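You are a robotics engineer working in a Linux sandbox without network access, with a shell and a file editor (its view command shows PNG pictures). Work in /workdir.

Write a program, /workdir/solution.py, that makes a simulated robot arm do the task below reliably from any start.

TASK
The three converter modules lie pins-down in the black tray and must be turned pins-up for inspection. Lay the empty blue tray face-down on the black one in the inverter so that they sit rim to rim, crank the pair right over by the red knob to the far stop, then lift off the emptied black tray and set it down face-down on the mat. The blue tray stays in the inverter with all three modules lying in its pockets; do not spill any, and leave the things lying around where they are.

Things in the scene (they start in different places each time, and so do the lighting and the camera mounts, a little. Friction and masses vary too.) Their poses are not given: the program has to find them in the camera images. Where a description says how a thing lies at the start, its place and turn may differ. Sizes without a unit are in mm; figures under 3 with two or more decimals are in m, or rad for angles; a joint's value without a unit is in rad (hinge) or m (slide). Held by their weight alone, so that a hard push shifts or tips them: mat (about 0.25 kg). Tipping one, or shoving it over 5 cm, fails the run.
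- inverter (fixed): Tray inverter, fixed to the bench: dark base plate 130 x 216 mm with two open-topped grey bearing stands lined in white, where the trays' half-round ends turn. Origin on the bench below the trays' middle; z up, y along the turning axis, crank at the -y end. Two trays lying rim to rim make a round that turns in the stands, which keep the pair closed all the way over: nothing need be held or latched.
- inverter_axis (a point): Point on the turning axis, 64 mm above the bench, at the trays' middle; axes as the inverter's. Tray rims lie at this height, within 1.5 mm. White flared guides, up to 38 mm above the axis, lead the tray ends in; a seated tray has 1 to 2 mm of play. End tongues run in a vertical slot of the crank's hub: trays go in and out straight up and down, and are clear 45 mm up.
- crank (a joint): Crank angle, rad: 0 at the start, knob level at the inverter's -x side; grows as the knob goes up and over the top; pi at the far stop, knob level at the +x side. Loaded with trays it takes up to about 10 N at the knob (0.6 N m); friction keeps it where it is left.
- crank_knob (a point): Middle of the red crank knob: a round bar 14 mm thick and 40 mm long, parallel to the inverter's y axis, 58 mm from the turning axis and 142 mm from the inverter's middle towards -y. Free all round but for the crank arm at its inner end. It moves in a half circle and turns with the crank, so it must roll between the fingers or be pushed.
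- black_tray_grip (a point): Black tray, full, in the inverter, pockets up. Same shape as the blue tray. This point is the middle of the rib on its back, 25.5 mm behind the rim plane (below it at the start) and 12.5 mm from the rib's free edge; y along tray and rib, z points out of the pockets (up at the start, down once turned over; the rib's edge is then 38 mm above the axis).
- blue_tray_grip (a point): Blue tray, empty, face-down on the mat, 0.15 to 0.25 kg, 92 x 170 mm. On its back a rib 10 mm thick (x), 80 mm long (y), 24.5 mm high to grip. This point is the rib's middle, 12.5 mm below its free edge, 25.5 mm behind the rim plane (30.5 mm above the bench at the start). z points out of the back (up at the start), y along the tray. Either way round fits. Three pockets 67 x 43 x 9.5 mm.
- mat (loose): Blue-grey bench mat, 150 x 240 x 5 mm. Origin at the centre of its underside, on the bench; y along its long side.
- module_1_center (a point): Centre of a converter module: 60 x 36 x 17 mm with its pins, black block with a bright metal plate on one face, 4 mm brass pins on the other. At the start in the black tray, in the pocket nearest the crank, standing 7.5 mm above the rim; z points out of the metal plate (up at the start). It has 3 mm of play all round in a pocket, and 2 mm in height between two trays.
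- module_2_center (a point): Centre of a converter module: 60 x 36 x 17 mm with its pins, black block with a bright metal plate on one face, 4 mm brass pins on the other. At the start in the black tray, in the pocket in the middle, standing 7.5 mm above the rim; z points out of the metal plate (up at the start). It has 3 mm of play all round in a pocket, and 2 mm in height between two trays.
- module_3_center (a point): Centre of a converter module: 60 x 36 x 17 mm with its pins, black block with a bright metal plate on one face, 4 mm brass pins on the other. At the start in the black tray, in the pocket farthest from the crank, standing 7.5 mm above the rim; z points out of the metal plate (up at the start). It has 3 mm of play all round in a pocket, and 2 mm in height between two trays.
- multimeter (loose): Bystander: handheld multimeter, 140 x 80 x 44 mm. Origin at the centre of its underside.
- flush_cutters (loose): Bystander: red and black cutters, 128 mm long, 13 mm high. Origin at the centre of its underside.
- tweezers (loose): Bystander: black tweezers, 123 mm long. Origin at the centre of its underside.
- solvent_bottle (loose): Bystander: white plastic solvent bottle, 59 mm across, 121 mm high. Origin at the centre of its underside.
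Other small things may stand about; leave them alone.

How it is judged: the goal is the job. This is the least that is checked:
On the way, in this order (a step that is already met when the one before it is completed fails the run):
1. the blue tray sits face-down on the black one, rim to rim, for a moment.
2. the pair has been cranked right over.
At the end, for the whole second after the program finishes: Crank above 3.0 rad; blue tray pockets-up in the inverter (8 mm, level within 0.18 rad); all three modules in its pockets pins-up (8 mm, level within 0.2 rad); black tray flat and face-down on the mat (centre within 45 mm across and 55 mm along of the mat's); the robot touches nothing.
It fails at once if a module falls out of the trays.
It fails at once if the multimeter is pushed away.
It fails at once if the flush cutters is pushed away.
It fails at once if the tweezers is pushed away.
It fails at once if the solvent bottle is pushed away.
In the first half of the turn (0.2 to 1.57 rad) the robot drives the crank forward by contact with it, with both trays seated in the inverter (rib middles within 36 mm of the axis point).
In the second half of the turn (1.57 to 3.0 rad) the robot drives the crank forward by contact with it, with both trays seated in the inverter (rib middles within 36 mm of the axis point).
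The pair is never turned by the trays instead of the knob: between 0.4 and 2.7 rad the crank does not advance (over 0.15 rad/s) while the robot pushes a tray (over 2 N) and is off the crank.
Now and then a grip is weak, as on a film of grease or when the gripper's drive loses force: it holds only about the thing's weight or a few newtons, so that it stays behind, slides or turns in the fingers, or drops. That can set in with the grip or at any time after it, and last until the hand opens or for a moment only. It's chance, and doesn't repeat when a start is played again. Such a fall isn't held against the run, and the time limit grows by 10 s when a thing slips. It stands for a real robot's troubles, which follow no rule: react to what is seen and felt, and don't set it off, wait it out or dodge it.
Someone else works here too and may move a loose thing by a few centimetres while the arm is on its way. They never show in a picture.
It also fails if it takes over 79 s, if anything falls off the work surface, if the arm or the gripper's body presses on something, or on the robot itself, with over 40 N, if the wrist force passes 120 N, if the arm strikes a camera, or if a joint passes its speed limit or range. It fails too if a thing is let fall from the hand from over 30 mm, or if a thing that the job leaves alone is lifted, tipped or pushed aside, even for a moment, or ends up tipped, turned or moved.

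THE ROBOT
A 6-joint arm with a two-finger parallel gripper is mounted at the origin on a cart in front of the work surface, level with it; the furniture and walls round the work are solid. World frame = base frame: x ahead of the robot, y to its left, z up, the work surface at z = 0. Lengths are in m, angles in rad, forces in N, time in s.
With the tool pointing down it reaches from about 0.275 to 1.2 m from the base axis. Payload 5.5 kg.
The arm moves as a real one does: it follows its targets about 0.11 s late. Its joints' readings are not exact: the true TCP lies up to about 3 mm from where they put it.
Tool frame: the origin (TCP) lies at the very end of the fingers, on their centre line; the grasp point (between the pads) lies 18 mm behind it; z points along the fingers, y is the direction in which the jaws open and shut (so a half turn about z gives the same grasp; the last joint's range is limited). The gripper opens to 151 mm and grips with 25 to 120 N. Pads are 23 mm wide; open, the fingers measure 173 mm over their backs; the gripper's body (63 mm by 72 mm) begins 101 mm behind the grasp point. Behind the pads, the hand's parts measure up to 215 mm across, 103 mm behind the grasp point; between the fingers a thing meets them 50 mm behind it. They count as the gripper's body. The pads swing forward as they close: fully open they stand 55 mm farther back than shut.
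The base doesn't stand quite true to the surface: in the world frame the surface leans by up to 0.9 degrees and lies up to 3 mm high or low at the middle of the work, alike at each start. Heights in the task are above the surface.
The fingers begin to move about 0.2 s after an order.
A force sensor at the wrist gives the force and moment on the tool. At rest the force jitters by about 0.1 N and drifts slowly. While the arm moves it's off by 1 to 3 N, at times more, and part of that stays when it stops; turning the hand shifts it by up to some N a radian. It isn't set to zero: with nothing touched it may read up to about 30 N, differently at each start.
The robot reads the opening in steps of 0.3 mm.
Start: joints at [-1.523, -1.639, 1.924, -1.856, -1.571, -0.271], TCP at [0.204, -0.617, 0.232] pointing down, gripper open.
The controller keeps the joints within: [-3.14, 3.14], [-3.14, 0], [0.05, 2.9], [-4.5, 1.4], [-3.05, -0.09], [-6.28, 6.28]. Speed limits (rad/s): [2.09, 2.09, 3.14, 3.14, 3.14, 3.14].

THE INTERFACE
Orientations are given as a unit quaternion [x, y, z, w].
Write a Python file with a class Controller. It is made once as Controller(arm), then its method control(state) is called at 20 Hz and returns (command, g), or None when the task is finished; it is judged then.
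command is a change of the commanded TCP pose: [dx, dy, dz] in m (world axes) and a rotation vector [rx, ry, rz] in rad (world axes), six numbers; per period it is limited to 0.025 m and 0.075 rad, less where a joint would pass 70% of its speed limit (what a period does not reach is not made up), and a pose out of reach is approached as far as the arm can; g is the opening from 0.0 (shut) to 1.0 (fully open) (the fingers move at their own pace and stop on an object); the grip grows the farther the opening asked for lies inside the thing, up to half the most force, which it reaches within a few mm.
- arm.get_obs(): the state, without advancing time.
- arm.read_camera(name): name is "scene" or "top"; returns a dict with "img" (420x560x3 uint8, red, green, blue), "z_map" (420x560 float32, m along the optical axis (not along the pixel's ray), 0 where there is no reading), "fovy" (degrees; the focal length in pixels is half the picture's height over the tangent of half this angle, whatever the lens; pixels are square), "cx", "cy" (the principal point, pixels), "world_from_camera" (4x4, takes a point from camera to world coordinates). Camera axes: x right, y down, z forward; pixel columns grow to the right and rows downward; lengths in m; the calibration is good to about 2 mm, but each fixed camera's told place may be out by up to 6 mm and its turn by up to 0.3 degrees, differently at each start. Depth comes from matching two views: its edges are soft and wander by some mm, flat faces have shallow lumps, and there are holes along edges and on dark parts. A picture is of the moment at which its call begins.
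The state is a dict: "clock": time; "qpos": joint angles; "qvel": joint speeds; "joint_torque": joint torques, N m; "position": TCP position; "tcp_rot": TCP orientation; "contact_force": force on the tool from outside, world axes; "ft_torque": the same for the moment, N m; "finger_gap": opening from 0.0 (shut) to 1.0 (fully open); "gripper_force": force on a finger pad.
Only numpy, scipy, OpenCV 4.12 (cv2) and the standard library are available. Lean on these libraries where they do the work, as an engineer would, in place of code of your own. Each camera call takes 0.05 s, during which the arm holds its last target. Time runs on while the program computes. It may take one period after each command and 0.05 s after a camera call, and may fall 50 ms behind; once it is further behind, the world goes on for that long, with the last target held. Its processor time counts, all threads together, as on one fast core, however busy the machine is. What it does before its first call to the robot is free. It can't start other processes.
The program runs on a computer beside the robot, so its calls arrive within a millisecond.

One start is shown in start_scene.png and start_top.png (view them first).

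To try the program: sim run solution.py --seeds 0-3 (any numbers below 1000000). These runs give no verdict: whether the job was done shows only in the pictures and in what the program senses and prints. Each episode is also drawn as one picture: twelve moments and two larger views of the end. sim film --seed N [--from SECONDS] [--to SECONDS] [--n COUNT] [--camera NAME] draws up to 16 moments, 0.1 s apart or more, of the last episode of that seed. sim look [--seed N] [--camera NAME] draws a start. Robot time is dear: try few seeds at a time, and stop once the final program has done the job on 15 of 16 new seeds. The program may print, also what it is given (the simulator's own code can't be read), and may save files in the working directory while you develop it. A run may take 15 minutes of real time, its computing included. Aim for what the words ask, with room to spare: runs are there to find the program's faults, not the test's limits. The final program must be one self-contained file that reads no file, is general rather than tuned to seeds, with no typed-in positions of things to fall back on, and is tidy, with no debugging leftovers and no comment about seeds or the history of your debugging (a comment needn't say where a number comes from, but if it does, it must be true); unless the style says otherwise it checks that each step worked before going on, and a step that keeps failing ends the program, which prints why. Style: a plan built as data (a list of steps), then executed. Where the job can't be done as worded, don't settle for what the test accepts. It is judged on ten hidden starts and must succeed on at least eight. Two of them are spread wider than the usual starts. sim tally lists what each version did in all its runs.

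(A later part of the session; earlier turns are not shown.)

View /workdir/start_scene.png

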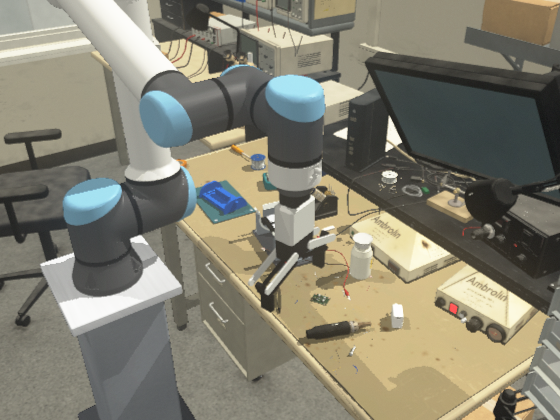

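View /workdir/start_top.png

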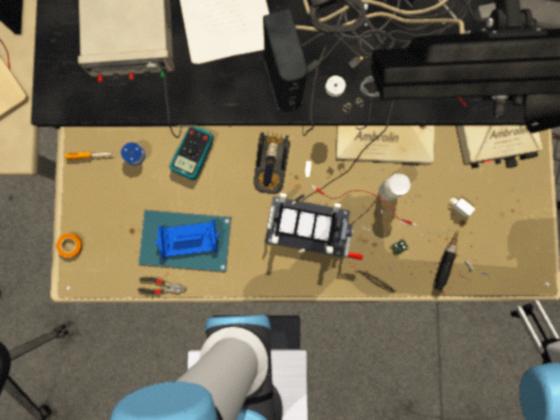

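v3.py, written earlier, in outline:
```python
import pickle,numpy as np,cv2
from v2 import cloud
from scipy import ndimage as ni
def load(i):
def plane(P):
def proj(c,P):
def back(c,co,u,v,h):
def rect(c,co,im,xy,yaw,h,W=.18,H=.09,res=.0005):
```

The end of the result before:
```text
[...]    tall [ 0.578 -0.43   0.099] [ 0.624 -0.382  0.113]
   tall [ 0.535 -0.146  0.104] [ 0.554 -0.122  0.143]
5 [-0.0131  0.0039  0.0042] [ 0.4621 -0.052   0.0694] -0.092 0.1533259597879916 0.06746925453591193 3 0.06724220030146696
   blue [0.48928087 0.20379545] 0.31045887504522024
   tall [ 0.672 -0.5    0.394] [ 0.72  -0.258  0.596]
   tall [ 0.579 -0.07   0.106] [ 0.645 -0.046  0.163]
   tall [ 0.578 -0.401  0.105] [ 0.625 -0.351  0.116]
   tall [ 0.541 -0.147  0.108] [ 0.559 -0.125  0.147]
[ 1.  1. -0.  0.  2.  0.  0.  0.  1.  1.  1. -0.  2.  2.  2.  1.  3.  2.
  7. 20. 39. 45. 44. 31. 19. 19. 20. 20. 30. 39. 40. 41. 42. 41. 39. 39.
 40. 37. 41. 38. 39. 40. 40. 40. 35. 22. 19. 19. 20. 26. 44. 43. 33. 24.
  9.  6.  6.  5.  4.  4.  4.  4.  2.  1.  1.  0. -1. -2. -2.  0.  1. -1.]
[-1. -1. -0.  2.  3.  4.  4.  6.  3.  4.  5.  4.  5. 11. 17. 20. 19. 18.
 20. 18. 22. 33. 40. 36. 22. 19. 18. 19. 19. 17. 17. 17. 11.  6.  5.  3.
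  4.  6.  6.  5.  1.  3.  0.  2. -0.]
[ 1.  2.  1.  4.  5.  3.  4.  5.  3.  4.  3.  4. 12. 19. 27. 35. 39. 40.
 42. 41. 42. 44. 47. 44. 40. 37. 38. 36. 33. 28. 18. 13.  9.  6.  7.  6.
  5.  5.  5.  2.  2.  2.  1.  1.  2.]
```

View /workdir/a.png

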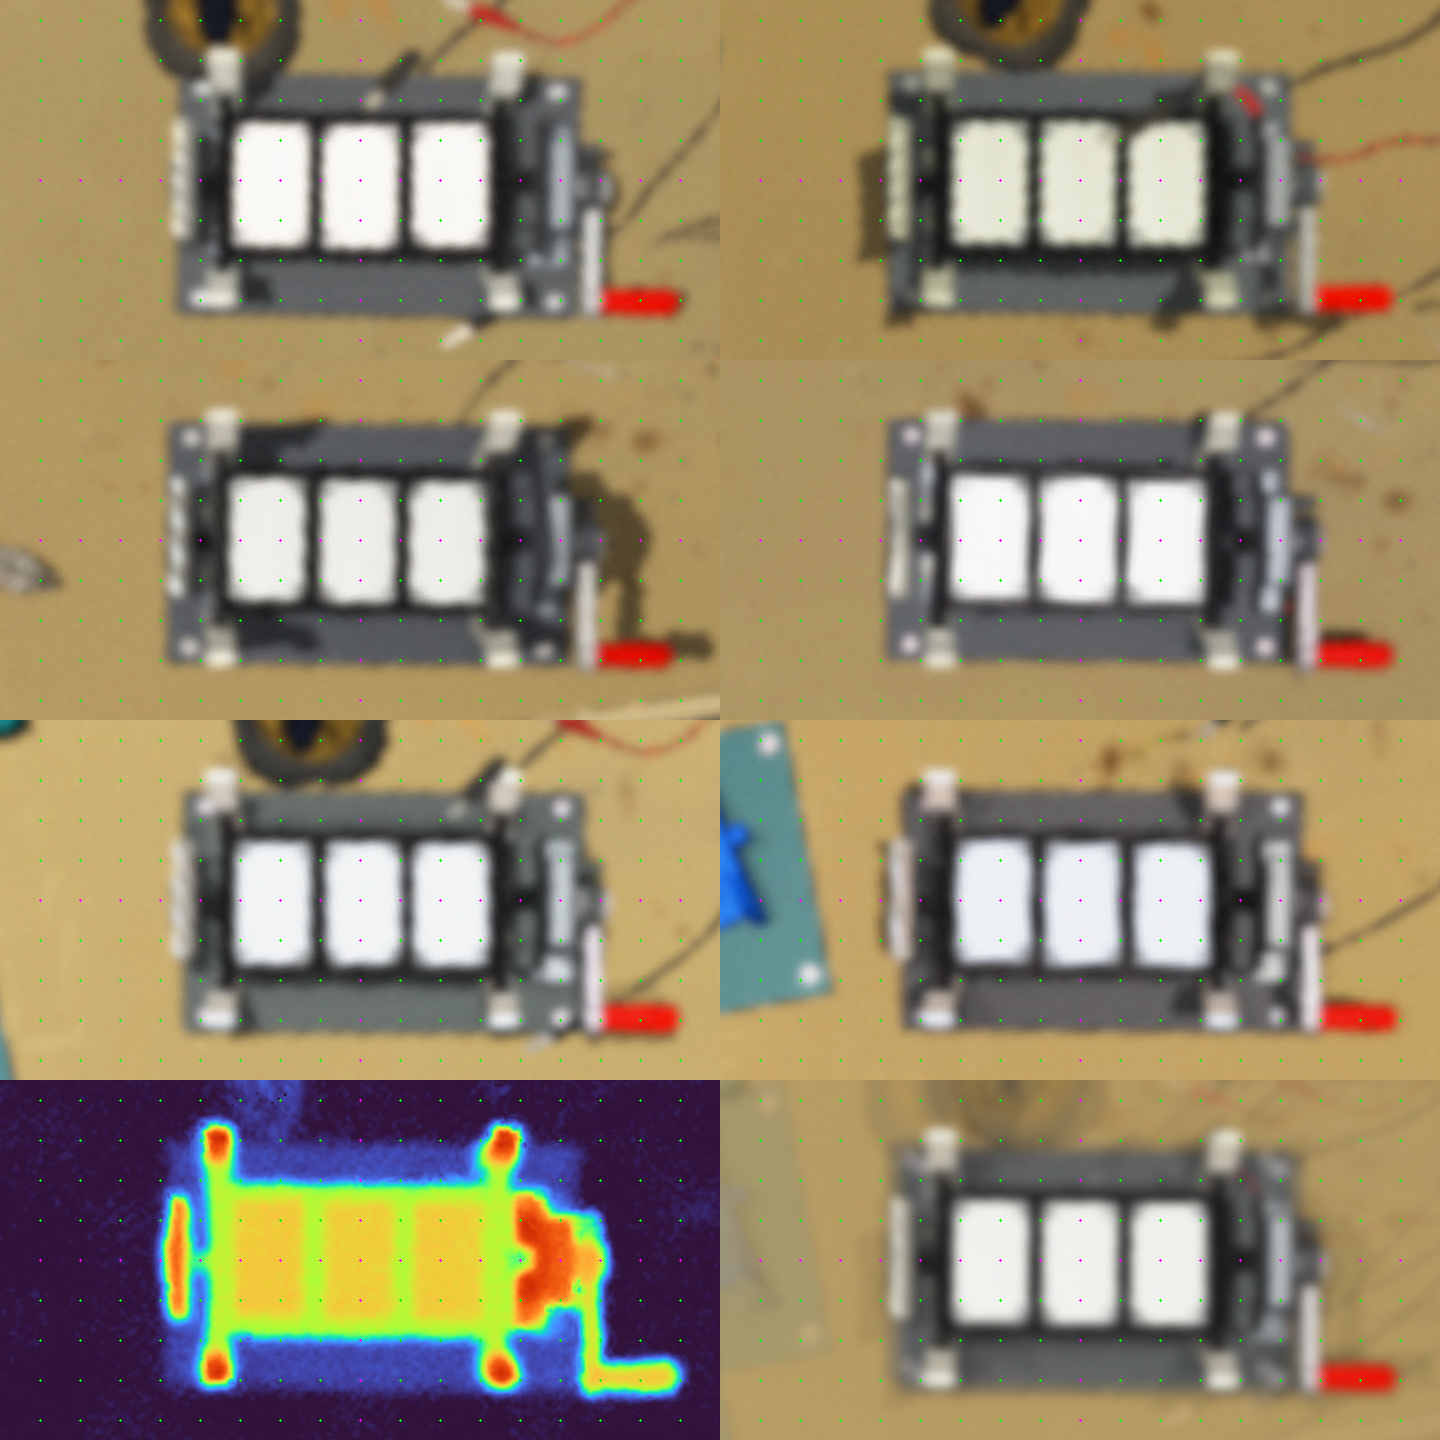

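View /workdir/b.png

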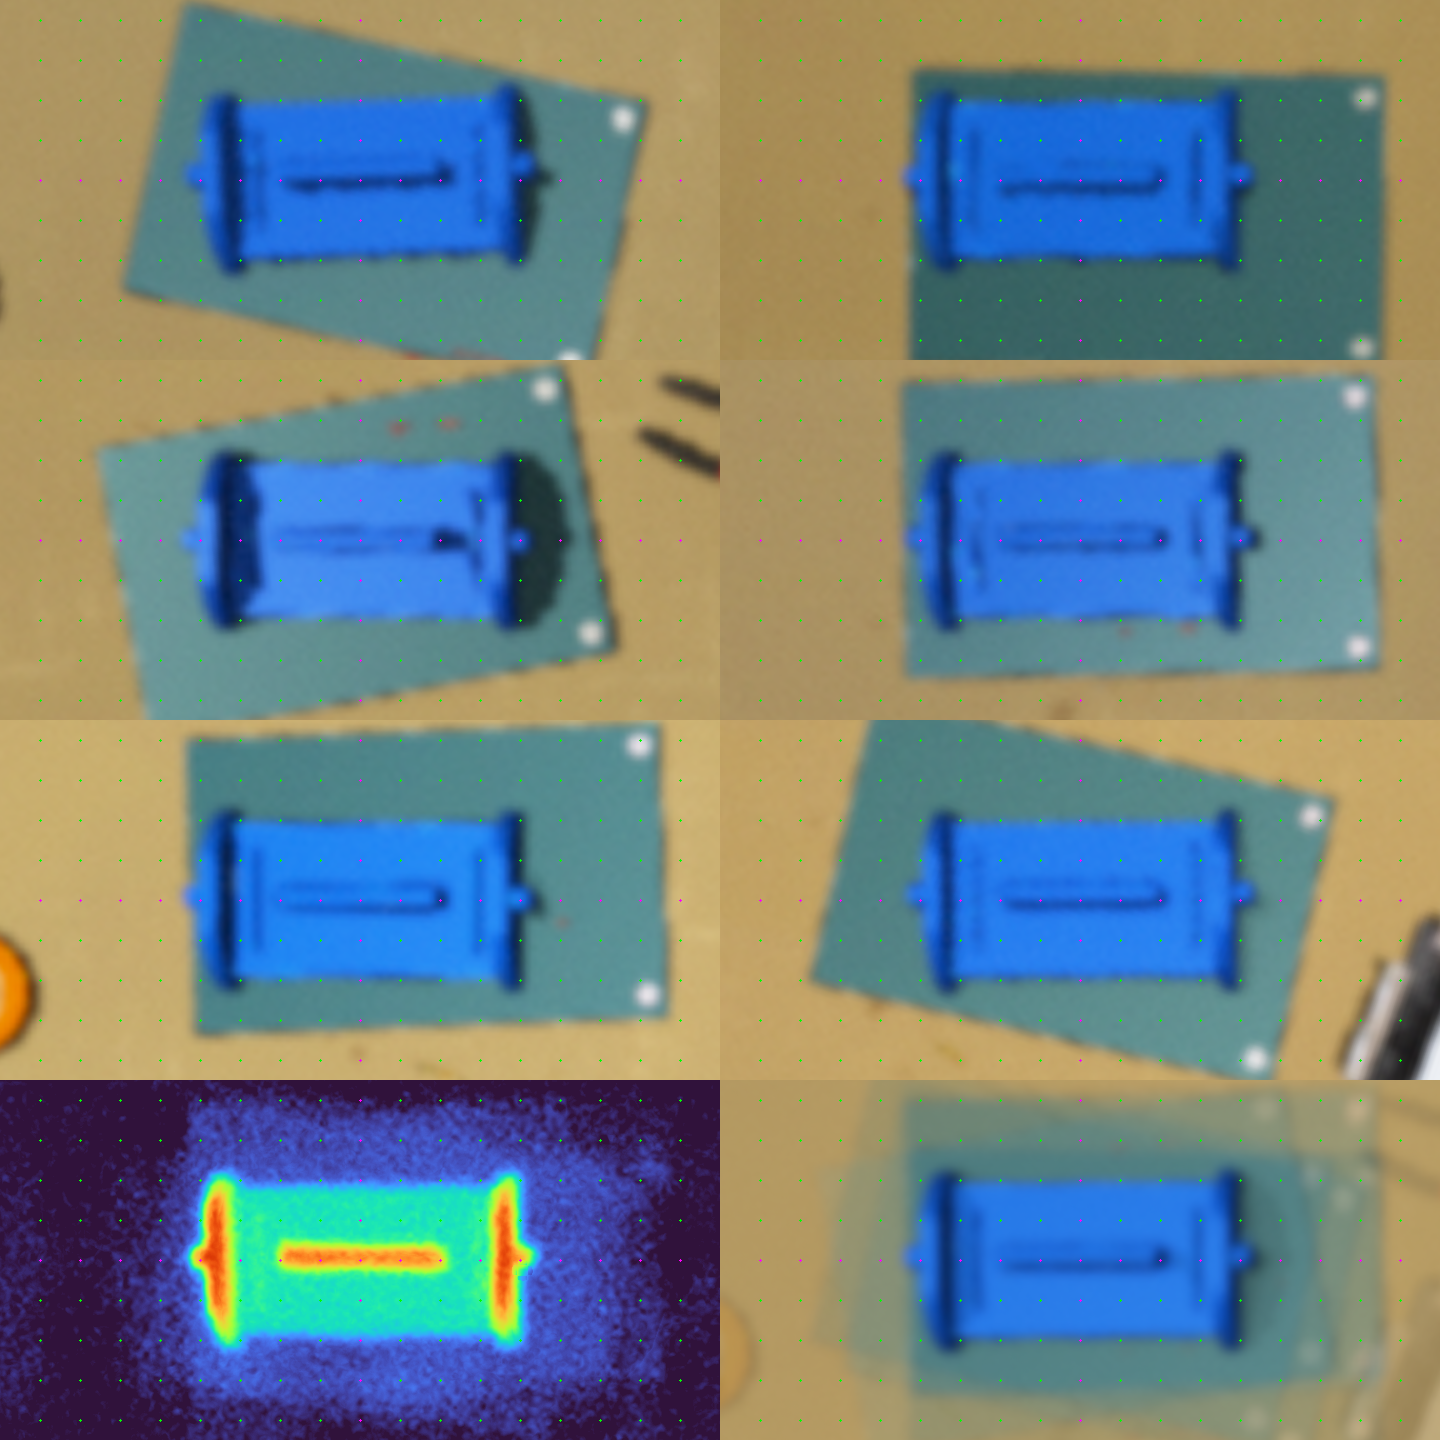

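```bash
cd /workdir; cat > ex1.py <<'E'
import numpy as np, pickle
from scipy.spatial.transform import Rotation as R
def down(yaw): return R.from_euler('z',yaw)*R.from_quat([2**-.5,-2**-.5,0,0])
class Controller:
    def __init__(s, arm):
        s.arm=arm; s.st=arm.get_obs(); s.p=s.st['position'].copy(); s.r=R.from_quat(s.st['tcp_rot']); s.g=1.; s.log=[]; s.shots={}; s.tag=''
        s.gen=s.run()
    def control(s,st):
        s.st=st; s.log.append((s.tag,st,s.p.copy(),s.g))
        o=next(s.gen,None)
        if o is None: pickle.dump((s.log,s.shots),open('d/ex1.pkl','wb'))
        return o
    def to(s,p,r=None):
        r=s.r if r is None else r
        c=np.r_[p-s.p,(r*s.r.inv()).as_rotvec()]; s.p=np.array(p); s.r=r
        return c,s.g
    def move(s,p,r,T):
        p0,r0=s.p.copy(),s.r; rv=(r*r0.inv()).as_rotvec(); n=int(T*20)
        for i in range(1,n+1):
            a=(1-np.cos(np.pi*i/n))/2; yield s.to(p0+a*(np.array(p)-p0),R.from_rotvec(a*rv)*r0)
    def wait(s,T):
        for _ in range(int(T*20)): yield s.to(s.p)
    def shot(s,n):
        s.shots[n]={'obs':s.arm.get_obs(),'top':[s.arm.read_camera('top') for _ in range(3)],'scene':[s.arm.read_camera('scene') for _ in range(2)]}
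    def run(s):
        b=np.array([.5499,.2854,0]); y=.27; c=np.array([.508,-.1096,0])
        s.shot('start'); s.g=40/151; s.tag='go'
        yield from s.move(b+[0,0,.2],down(y),3.5)
        yield from s.move(b+[0,0,.075],down(y),1); yield from s.wait(.4); s.shot('hover')
        yield from s.move(b+[0,0,.03],down(y),1); yield from s.wait(.4); s.tag='touch'
        f0=s.st['contact_force']
        while (s.st['contact_force']-f0)[2]<5 and s.p[2]>0: yield s.to(s.p-[0,0,.00075])
        yield from s.wait(.4)
        yield from s.move(s.st['position']+[0,0,.004],down(y),.3); yield from s.wait(.3); s.shot('open'); s.tag='close'
        s.g=0; yield from s.wait(1.2); s.shot('closed'); s.tag='lift'
        yield from s.move(s.p+[0,0,.03],down(y),.7); yield from s.wait(.5); s.shot('lift1')
        yield from s.move(s.p+[0,0,.09],down(y),.9); yield from s.wait(.5); s.shot('lift2'); s.tag='carry'
        yield from s.move(np.r_[c[0],c[1]+.17,s.p[2]],down(-.2),1.5); yield from s.wait(.5); s.shot('mid')
        yield from s.move(np.r_[c[:2],s.p[2]],down(-.2),1.5); yield from s.wait(.5); s.shot('over')
E
sim run ex1.py --seeds 0; cat > v4.py <<'E'
import pickle,numpy as np,cv2
from v3 import proj
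np.set_printoptions(precision=4,suppress=True,linewidth=200)
log,sh=pickle.load(open('d/ex1.pkl','rb'))
f0=log[0][1]['contact_force']
for i,(t,s,p,g) in enumerate(log):
    if t in('touch','close') or i%5==0: print(t,round(s['clock'],2),p,(s['position']-p)*1e3,(s['contact_force']-f0).round(1),s['ft_torque'].round(2),round(s['finger_gap']*151,1),round(s['gripper_force'],1))
rows=[]
for cam in('top','scene'):
  o=[]
  for k in ('hover','open','closed','lift1','lift2','mid','over','start'):
    c=sh[k][cam][0];T=c['world_from_camera'];q=(sh[k]['obs']['position']-T[:3,3])@T[:3,:3];f=210/np.tan(np.radians(c['fovy'])/2)
    u,v=q[0]/q[2]*f+c['cx'],q[1]/q[2]*f+c['cy']
    o.append(cv2.resize(cv2.getRectSubPix(c['img'],(130,130),(u,v)),None,fx=3,fy=3,interpolation=cv2.INTER_CUBIC))
  rows+=[np.hstack(o[:4]),np.hstack(o[4:])]
cv2.imwrite('a.png',np.vstack(rows)[...,::-1])
E
python3 v4.py; ls pics
```

View /workdir/a.png

```text
seed 0: ran (19.54 s, 0.09 s of it while the program computed)
  peaks (forces smoothed over 0.04 s; joint_speed as a share of its limit): {'wrist_N': 31.18, 'joint_speed': 0.52}
seed 0 drawn, picture: /workdir/pics/film_7_0.png
1 run
 0.0 [ 0.2037 -0.6173  0.232 ] [0. 0. 0.] [0. 0. 0.] [ 0.22 -0.01  0.06] 151.1 0.0
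go 0.5 [ 0.2081 -0.6059  0.2316] [-2.5057 -6.5165  0.2174] [-0.4 -0.7  0.1] [0.09 0.04 0.07] 146.6 0.0
go 0.75 [ 0.2209 -0.5726  0.2304] [ -5.7249 -14.9427   0.4976] [-1.3 -1.2  0.6] [0.11 0.04 0.06] 109.7 0.0
go 1.0 [ 0.2415 -0.5188  0.2285] [ -8.5901 -22.6859   0.8657] [-0.2 -0.5 -0.8] [0.11 0.03 0.05] 64.7 0.0
go 1.25 [ 0.2689 -0.4473  0.226 ] [-10.9674 -29.269    1.177 ] [-0.6 -0.5  0. ] [0.12 0.02 0.06] 40.0 0.0
go 1.5 [ 0.3017 -0.3618  0.2229] [-12.7351 -34.3919   1.3988] [ 0.1  0.6 -0.1] [0.17 0.01 0.07] 40.0 0.0
go 1.75 [ 0.3383 -0.2664  0.2196] [-13.8179 -37.8292   1.495 ] [-0.3  0.6 -0.4] [0.19 0.01 0.06] 40.0 0.0
go 2.0 [ 0.3768 -0.1659  0.216 ] [-14.2424 -39.4491   1.5029] [-0.  -0.2  0.2] [0.23 0.01 0.06] 40.0 0.0
go 2.25 [ 0.4153 -0.0655  0.2124] [-14.0916 -39.1485   1.4696] [0.4 0.1 0.8] [ 0.26 -0.02  0.06] 40.0 0.0
go 2.5 [0.4519 0.0299 0.2091] [-13.3338 -36.8575   1.4723] [-0.5  0.2 -0.4] [ 0.3  -0.03  0.06] 40.0 0.0
go 2.75 [0.4847 0.1155 0.206 ] [-11.8948 -32.5958   1.3614] [ 0.7  1.3 -1.2] [ 0.31 -0.04  0.06] 40.0 0.0
go 3.0 [0.5121 0.1869 0.2035] [ -9.8182 -26.621    1.1142] [-0.4 -1.   0.4] [ 0.34 -0.06  0.06] 40.0 0.0
go 3.25 [0.5328 0.2407 0.2016] [ -7.2029 -19.3078   0.7749] [0.3 0.3 0.3] [ 0.35 -0.07  0.06] 40.0 0.0
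go 3.5 [0.5456 0.2741 0.2004] [ -4.1796 -11.0767   0.4085] [ 0.7  1.  -0.6] [ 0.37 -0.07  0.06] 40.0 0.0
go 3.75 [0.5499 0.2854 0.2   ] [-0.9032 -2.3429  0.0778] [ 0.3  0.8 -0.5] [ 0.38 -0.08  0.06] 40.0 0.0
go 4.0 [0.5499 0.2854 0.1817] [ 0.2918  0.0634 10.5635] [-0.6  0.5  0.9] [ 0.26 -0.03  0.05] 40.0 0.0
go 4.25 [0.5499 0.2854 0.1375] [ 0.2878  0.0634 18.5189] [ 0.2 -0.5  0.9] [ 0.26 -0.03  0.07] 40.0 0.0
go 4.5 [0.5499 0.2854 0.0933] [ 0.0265  0.0058 15.6491] [ 0.1  0.  -1. ] [ 0.26 -0.03  0.06] 40.0 0.0
go 4.75 [0.5499 0.2854 0.075 ] [-0.2856 -0.0736  3.631 ] [-0.2 -0.6 -0.9] [ 0.25 -0.04  0.06] 40.0 0.0
go 5.0 [0.5499 0.2854 0.075 ] [-0.0478 -0.0157 -0.0272] [-0.1  0.1 -0.1] [ 0.26 -0.03  0.06] 40.0 0.0
go 5.5 [0.5499 0.2854 0.0739] [0.0277 0.0045 0.9701] [-0.2 -0.1 -0. ] [ 0.26 -0.03  0.06] 40.0 0.0
go 5.75 [0.5499 0.2854 0.0627] [0.1243 0.03   5.3672] [ 0.2 -0.2  0.5] [ 0.26 -0.04  0.06] 40.0 0.0
go 6.0 [0.5499 0.2854 0.0455] [0.0502 0.0107 6.7565] [0.6 0.5 0.3] [ 0.27 -0.03  0.07] 40.0 0.0
go 6.25 [0.5499 0.2854 0.0325] [-0.0609 -0.0182  4.1932] [-0.4 -0.1 -0.3] [ 0.25 -0.03  0.06] 40.0 0.0
go 6.5 [0.5499 0.2854 0.03  ] [-0.1076 -0.0295  0.1401] [-0.1  0.1 -0.1] [ 0.25 -0.03  0.06] 40.0 0.0
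go 6.75 [0.5499 0.2854 0.03  ] [-0.0035 -0.0037 -0.0042] [0.1 0.2 0.2] [ 0.26 -0.04  0.06] 40.0 0.0
touch 6.85 [0.5499 0.2854 0.0292] [ 0.0085 -0.0016  0.718 ] [0.1 0.1 0.4] [ 0.26 -0.03  0.06] 40.0 0.0
touch 6.9 [0.5499 0.2854 0.0285] [0.0608 0.0102 1.1998] [-0.2  0.   0.8] [ 0.26 -0.04  0.06] 40.0 0.0
touch 6.95 [0.5499 0.2854 0.0277] [0.0612 0.013  1.3944] [-0.2  0.1  0.4] [ 0.26 -0.03  0.07] 40.0 0.0
touch 7.0 [0.5499 0.2854 0.027 ] [0.0422 0.0063 1.4555] [-0.1  0.3  0.1] [ 0.26 -0.03  0.06] 40.0 0.0
touch 7.05 [0.5499 0.2854 0.0262] [0.0201 0.0027 1.4637] [-0.  -0.2  0.1] [ 0.26 -0.03  0.06] 40.0 0.0
touch 7.1 [0.5499 0.2854 0.0255] [ 0.0114 -0.0002  1.4656] [-0.   0.3  0.2] [ 0.26 -0.03  0.07] 40.0 0.0
touch 7.15 [0.5499 0.2854 0.0247] [0.0087 0.0015 1.4668] [-0.   0.2  0.2] [ 0.26 -0.03  0.06] 40.0 0.0
touch 7.2 [0.5499 0.2854 0.024 ] [ 0.0051 -0.0014  1.462 ] [ 0.   0.3 -0.1] [ 0.26 -0.04  0.07] 40.0 0.0
touch 7.25 [0.5499 0.2854 0.0232] [0.0048 0.0001 1.4613] [ 0.   0.2 -0.4] [ 0.27 -0.04  0.06] 40.0 0.0
touch 7.3 [0.5499 0.2854 0.0225] [0.0025 0.0008 1.4604] [ 0.1 -0.1 -0.2] [ 0.25 -0.04  0.07] 40.0 0.0
touch 7.35 [0.5499 0.2854 0.0217] [-0.     -0.0028  1.4575] [0.3 0.1 0.2] [ 0.25 -0.03  0.06] 40.0 0.0
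touch 7.4 [0.5499 0.2854 0.021 ] [ 0.0035 -0.0014  1.4603] [0.  0.  0.2] [ 0.26 -0.04  0.06] 40.0 0.0
touch 7.45 [0.5499 0.2854 0.0202] [-0.001   0.0026  1.4601] [ 0.1  0.1 -0.1] [ 0.25 -0.03  0.06] 40.0 0.0
touch 7.5 [0.5499 0.2854 0.0195] [ 0.0001 -0.0012  1.4578] [0.2 0.  0.1] [ 0.27 -0.05  0.07] 40.0 0.0
touch 7.55 [0.5499 0.2854 0.0187] [ 0.0031 -0.0026  1.4596] [0.3 0.2 0. ] [ 0.26 -0.04  0.07] 40.0 0.0
touch 7.6 [0.5499 0.2854 0.018 ] [ 0.0034 -0.0032  1.4582] [ 0.2  0.2 -0.2] [ 0.26 -0.04  0.06] 40.0 0.0
touch 7.65 [0.5499 0.2854 0.0172] [-0.0007 -0.0021  1.458 ] [-0. -0. -0.] [ 0.26 -0.05  0.06] 40.0 0.0
touch 7.7 [0.5499 0.2854 0.0165] [ 0.0034 -0.0001  1.4609] [ 0.   0.2 -0.2] [ 0.26 -0.03  0.07] 40.0 0.0
touch 7.75 [0.5499 0.2854 0.0157] [ 0.0036 -0.0016  1.4596] [-0.1  0.2 -0.1] [ 0.26 -0.04  0.07] 40.0 0.0
touch 7.8 [0.5499 0.2854 0.015 ] [ 0.0014 -0.0009  1.4609] [ 0.3  0.4 -0. ] [ 0.26 -0.04  0.06] 40.0 0.0
touch 7.85 [0.5499 0.2854 0.0142] [0.3643 0.0719 1.8423] [-4.  -0.8 21.2] [-0.17  2.29  0.06] 40.0 10.5
touch 7.9 [0.5499 0.2854 0.0142] [1.0218 0.2117 1.7637] [-5.4 -0.9 29.4] [-0.36  2.91  0.05] 40.0 14.6
touch 7.95 [0.5499 0.2854 0.0142] [1.4523 0.3045 1.7574] [-5.5 -1.1 30.6] [-0.37  3.01  0.05] 40.0 15.3
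touch 8.0 [0.5499 0.2854 0.0142] [1.6305 0.3418 1.7633] [-5.7 -1.3 30.8] [-0.4   3.03  0.05] 40.0 15.4
touch 8.05 [0.5499 0.2854 0.0142] [1.6938 0.3556 1.7677] [-5.6 -1.1 30.6] [-0.4   3.03  0.04] 40.0 15.3
touch 8.1 [0.5499 0.2854 0.0142] [1.7128 0.3591 1.7709] [-5.4 -1.1 30.7] [-0.4   3.02  0.04] 40.0 15.3
touch 8.15 [0.5499 0.2854 0.0142] [1.7157 0.3631 1.7707] [-5.6 -1.2 30.6] [-0.42  3.02  0.04] 40.0 15.2
touch 8.2 [0.5499 0.2854 0.0142] [1.7154 0.3635 1.772 ] [-5.5 -1.3 30.4] [-0.41  3.01  0.04] 40.0 15.2
touch 8.25 [0.5499 0.2854 0.0142] [1.7169 0.3633 1.7706] [-5.6 -1.4 30.6] [-0.41  3.01  0.04] 40.0 15.2
touch 8.3 [0.55   0.2854 0.0146] [1.601  0.3402 1.4005] [-5.1 -1.2 29.2] [-0.36  2.86  0.05] 40.0 14.6
touch 8.35 [0.5503 0.2855 0.0157] [1.2522 0.267  0.428 ] [-2.6 -0.6 21.1] [-0.01  1.52  0.05] 40.0 10.4
touch 8.4 [0.5508 0.2856 0.0171] [ 0.6942  0.1533 -0.814 ] [1.7 0.3 4.8] [ 0.38 -0.49  0.05] 40.0 2.3
touch 8.45 [0.5512 0.2857 0.0186] [-0.2137 -0.0514 -1.9646] [-0.5  0.  -0.4] [0.24 0.04 0.07] 40.0 0.0
touch 8.5 [0.5515 0.2857 0.0196] [-0.6259 -0.1331 -2.201 ] [ 0.   0.2 -0.3] [ 0.25 -0.01  0.06] 40.0 0.0
touch 8.55 [0.5516 0.2858 0.02  ] [-0.4332 -0.0927 -1.4845] [0.1 0.1 0. ] [ 0.26 -0.04  0.06] 40.0 0.0
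touch 8.6 [0.5516 0.2858 0.02  ] [-0.1234 -0.0274 -0.6268] [ 0.2 -0.1  0.1] [ 0.26 -0.05  0.05] 40.0 0.0
touch 8.65 [0.5516 0.2858 0.02  ] [ 0.0253  0.0031 -0.1885] [ 0.1 -0.3 -0.1] [ 0.25 -0.04  0.06] 40.0 0.0
touch 8.7 [0.5516 0.2858 0.02  ] [ 0.0841  0.0168 -0.0237] [ 0. -0. -0.] [ 0.25 -0.03  0.06] 40.0 0.0
touch 8.75 [0.5516 0.2858 0.02  ] [0.0402 0.0073 0.007 ] [-0.1  0.  -0.2] [ 0.26 -0.03  0.06] 40.0 0.0
touch 8.8 [0.5516 0.2858 0.02  ] [0.0214 0.0037 0.012 ] [ 0.1 -0.  -0.1] [ 0.26 -0.03  0.07] 40.0 0.0
touch 8.85 [0.5516 0.2858 0.02  ] [ 0.0115 -0.0001  0.0084] [ 0.   0.  -0.2] [ 0.25 -0.03  0.06] 40.0 0.0
close 9.15 [0.5516 0.2858 0.02  ] [ 0.     -0.0011  0.003 ] [-0.  -0.  -0.2] [ 0.26 -0.03  0.06] 40.0 0.0
close 9.2 [0.5516 0.2858 0.02  ] [ 0.0034 -0.0018  0.0024] [-0.   0.  -0.2] [ 0.26 -0.03  0.06] 40.0 0.0
close 9.25 [0.5516 0.2858 0.02  ] [ 0.0004 -0.0014 -0.0005] [-0.1  0.1 -0. ] [ 0.26 -0.03  0.06] 40.0 0.0
close 9.3 [0.5516 0.2858 0.02  ] [-0.0007 -0.0017 -0.0001] [ 0.  -0.  -0.1] [ 0.25 -0.03  0.06] 40.0 0.0
close 9.35 [0.5516 0.2858 0.02  ] [ 0.0021 -0.0017  0.0013] [ 0.1 -0.  -0.2] [ 0.26 -0.03  0.06] 33.8 0.0
close 9.4 [0.5516 0.2858 0.02  ] [0.0044 0.0029 0.0057] [ 0.1 -0.  -0.2] [ 0.26 -0.04  0.06] 25.6 0.0
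close 9.45 [0.5516 0.2858 0.02  ] [ 0.0021 -0.0033  0.004 ] [ 0.   0.1 -0.3] [ 0.26 -0.03  0.06] 17.7 0.0
close 9.5 [0.5516 0.2858 0.02  ] [-0.0227 -0.0028 -0.006 ] [7.8 2.3 5. ] [ 0.83 -2.09  0.11] 9.8 4.8
close 9.55 [0.5516 0.2858 0.02  ] [0.6722 0.1364 0.6057] [-0.1  0.2  6.9] [0.33 0.11 0.06] 6.2 61.7
close 9.6 [0.5516 0.2858 0.02  ] [0.6521 0.1342 0.5759] [-0.2 -0.1  7.4] [0.23 0.13 0.07] 6.2 61.7
close 9.65 [0.5516 0.2858 0.02  ] [0.6513 0.134  0.576 ] [-0.3 -0.2  7.4] [0.23 0.13 0.07] 6.2 61.7
close 9.7 [0.5516 0.2858 0.02  ] [0.6515 0.1311 0.5764] [-0.3 -0.1  7.4] [0.23 0.12 0.07] 6.2 61.7
close 9.75 [0.5516 0.2858 0.02  ] [0.6545 0.1312 0.5772] [-0.4 -0.2  7.3] [0.23 0.12 0.07] 6.2 61.7
close 9.8 [0.5516 0.2858 0.02  ] [0.6514 0.1319 0.5763] [-0.2  0.1  7.2] [0.23 0.13 0.07] 6.2 61.7
close 9.85 [0.5516 0.2858 0.02  ] [0.6509 0.1304 0.5751] [-0.1 -0.   7.5] [0.24 0.13 0.07] 6.2 61.7
close 9.9 [0.5516 0.2858 0.02  ] [0.6535 0.1306 0.5779] [-0.3  0.1  7.3] [0.23 0.12 0.07] 6.2 61.7
close 9.95 [0.5516 0.2858 0.02  ] [0.6531 0.1305 0.5782] [-0.2 -0.   7.4] [0.23 0.12 0.07] 6.2 61.7
close 10.0 [0.5516 0.2858 0.02  ] [0.6548 0.1317 0.579 ] [-0.2 -0.1  7.3] [0.23 0.12 0.07] 6.2 61.7
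close 10.05 [0.5516 0.2858 0.02  ] [0.6534 0.1312 0.576 ] [-0.3 -0.1  7.3] [0.23 0.13 0.06] 6.2 61.7
close 10.1 [0.5516 0.2858 0.02  ] [0.6535 0.1314 0.5777] [-0.3 -0.2  7.5] [0.23 0.13 0.07] 6.2 61.7
close 10.15 [0.5516 0.2858 0.02  ] [0.6532 0.1304 0.5769] [-0.2 -0.1  7.3] [0.23 0.13 0.07] 6.2 61.7
close 10.2 [0.5516 0.2858 0.02  ] [0.6508 0.1282 0.5735] [-0.3 -0.2  7.4] [0.23 0.13 0.07] 6.2 61.7
close 10.25 [0.5516 0.2858 0.02  ] [0.6506 0.1318 0.5761] [-0.4 -0.1  7.5] [0.23 0.13 0.07] 6.2 61.7
close 10.3 [0.5516 0.2858 0.02  ] [0.6533 0.1316 0.578 ] [-0.3 -0.2  7.4] [0.23 0.13 0.07] 6.2 61.7
lift 10.75 [0.5516 0.2858 0.0257] [-0.2509 -0.0571 -3.8061] [-0.4 -0.2 -2.3] [ 0.27 -0.    0.07] 6.2 60.6
lift 11.0 [0.5516 0.2858 0.0415] [-0.218  -0.0446 -6.4842] [ 0.2 -0.  -2.4] [ 0.27 -0.03  0.07] 6.2 60.7
lift 11.25 [0.5516 0.2858 0.05  ] [-0.0321  0.0042 -1.894 ] [-0.1  0.1 -1.3] [ 0.27 -0.01  0.06] 6.2 60.7
lift 11.5 [0.5516 0.2858 0.05  ] [-0.153  -0.0259 -0.1459] [-0.2  0.2 -2.2] [ 0.27 -0.02  0.06] 6.2 60.7
lift 11.75 [0.5516 0.2858 0.05  ] [-0.1772 -0.0342 -0.1582] [-0.1 -0.  -2. ] [ 0.26 -0.02  0.07] 6.2 60.7
lift 12.25 [0.5516 0.2858 0.0661] [-0.453  -0.1044 -9.4062] [-0.   0.7 -2.9] [ 0.27 -0.03  0.07] 6.2 60.6
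lift 12.5 [0.5516 0.2858 0.1028] [ -0.2211  -0.0494 -15.2809] [-0.2  0.9 -2.3] [ 0.28 -0.03  0.06] 6.2 60.7
lift 12.75 [0.5516 0.2858 0.134 ] [  0.0461   0.0173 -10.3161] [-0.8 -0.2 -0.6] [ 0.27 -0.03  0.06] 6.2 60.7
lift 13.0 [0.5516 0.2858 0.14  ] [ 0.092   0.03   -0.4938] [ 0.2 -0.2 -1.5] [ 0.28 -0.03  0.06] 6.2 60.7
lift 13.25 [0.5516 0.2858 0.14  ] [-0.1563 -0.0311 -0.1693] [ 0.1  0.  -1.8] [ 0.27 -0.03  0.06] 6.2 60.7
carry 13.75 [0.5511 0.2833 0.14  ] [ 0.2725  2.0485 -0.1763] [ 0.1  0.8 -1.9] [ 0.4  -0.05  0.07] 6.2 60.7
carry 14.0 [0.546  0.2568 0.14  ] [ 2.3349 12.7283 -0.175 ] [ 0.1  1.5 -1.2] [ 0.46 -0.06  0.07] 6.2 60.7
carry 14.25 [0.5365 0.2079 0.14  ] [ 3.9122 20.3983 -0.1349] [ 0.6  0.4 -2.2] [ 0.39 -0.06  0.07] 6.2 60.7
carry 14.5 [0.5253 0.1497 0.14  ] [ 4.4073 22.6094 -0.1057] [ 0.6  0.8 -1.3] [ 0.29 -0.04  0.08] 6.2 60.7
carry 14.75 [0.5152 0.0977 0.14  ] [ 3.711  18.7873 -0.0516] [ 0.3 -1.  -1.7] [ 0.19 -0.03  0.07] 6.2 60.7
carry 15.0 [0.5091 0.0659 0.14  ] [ 1.8429  9.9469 -0.1446] [ 0.1 -1.5 -2.3] [ 0.12 -0.02  0.08] 6.2 60.7
carry 15.25 [0.508  0.0604 0.14  ] [-0.0412  0.513  -0.1599] [ 0.7 -0.5 -1.8] [ 0.21 -0.05  0.08] 6.2 60.7
carry 15.5 [0.508  0.0604 0.14  ] [-0.1603  0.0328 -0.166 ] [ 0.8 -0.5 -2. ] [ 0.29 -0.06  0.07] 6.2 60.7
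carry 16.0 [0.508  0.0585 0.14  ] [-0.163   1.6386 -0.1661] [ 0.7  0.2 -1.7] [ 0.38 -0.07  0.07] 6.2 60.7
carry 16.25 [0.508  0.0386 0.14  ] [-0.1585  9.6927 -0.1711] [ 0.9 -0.1 -1.9] [ 0.42 -0.06  0.07] 6.2 60.7
carry 16.5 [0.508  0.0017 0.14  ] [-0.0911 15.5298 -0.1652] [ 0.8  0.3 -1.7] [ 0.37 -0.06  0.07] 6.2 60.7
carry 16.75 [ 0.508  -0.0423  0.14  ] [-0.0408 17.2269 -0.1582] [ 0.4 -0.1 -1.7] [ 0.29 -0.06  0.06] 6.2 60.7
carry 17.0 [ 0.508  -0.0815  0.14  ] [-0.044  14.3135 -0.1534] [ 0.6 -0.8 -1.9] [ 0.21 -0.07  0.07] 6.2 60.7
carry 17.25 [ 0.508  -0.1054  0.14  ] [-0.0912  7.5731 -0.1591] [ 0.4 -1.  -1.7] [ 0.15 -0.06  0.07] 6.2 60.7
carry 17.5 [ 0.508  -0.1096  0.14  ] [-0.1286  0.4306 -0.1718] [ 0.5 -0.8 -2. ] [ 0.21 -0.05  0.07] 6.2 60.7
carry 17.75 [ 0.508  -0.1096  0.14  ] [-0.1417  0.0809 -0.1705] [ 0.5 -0.4 -2.3] [ 0.28 -0.05  0.06] 6.2 60.7
film_7_0.png
```

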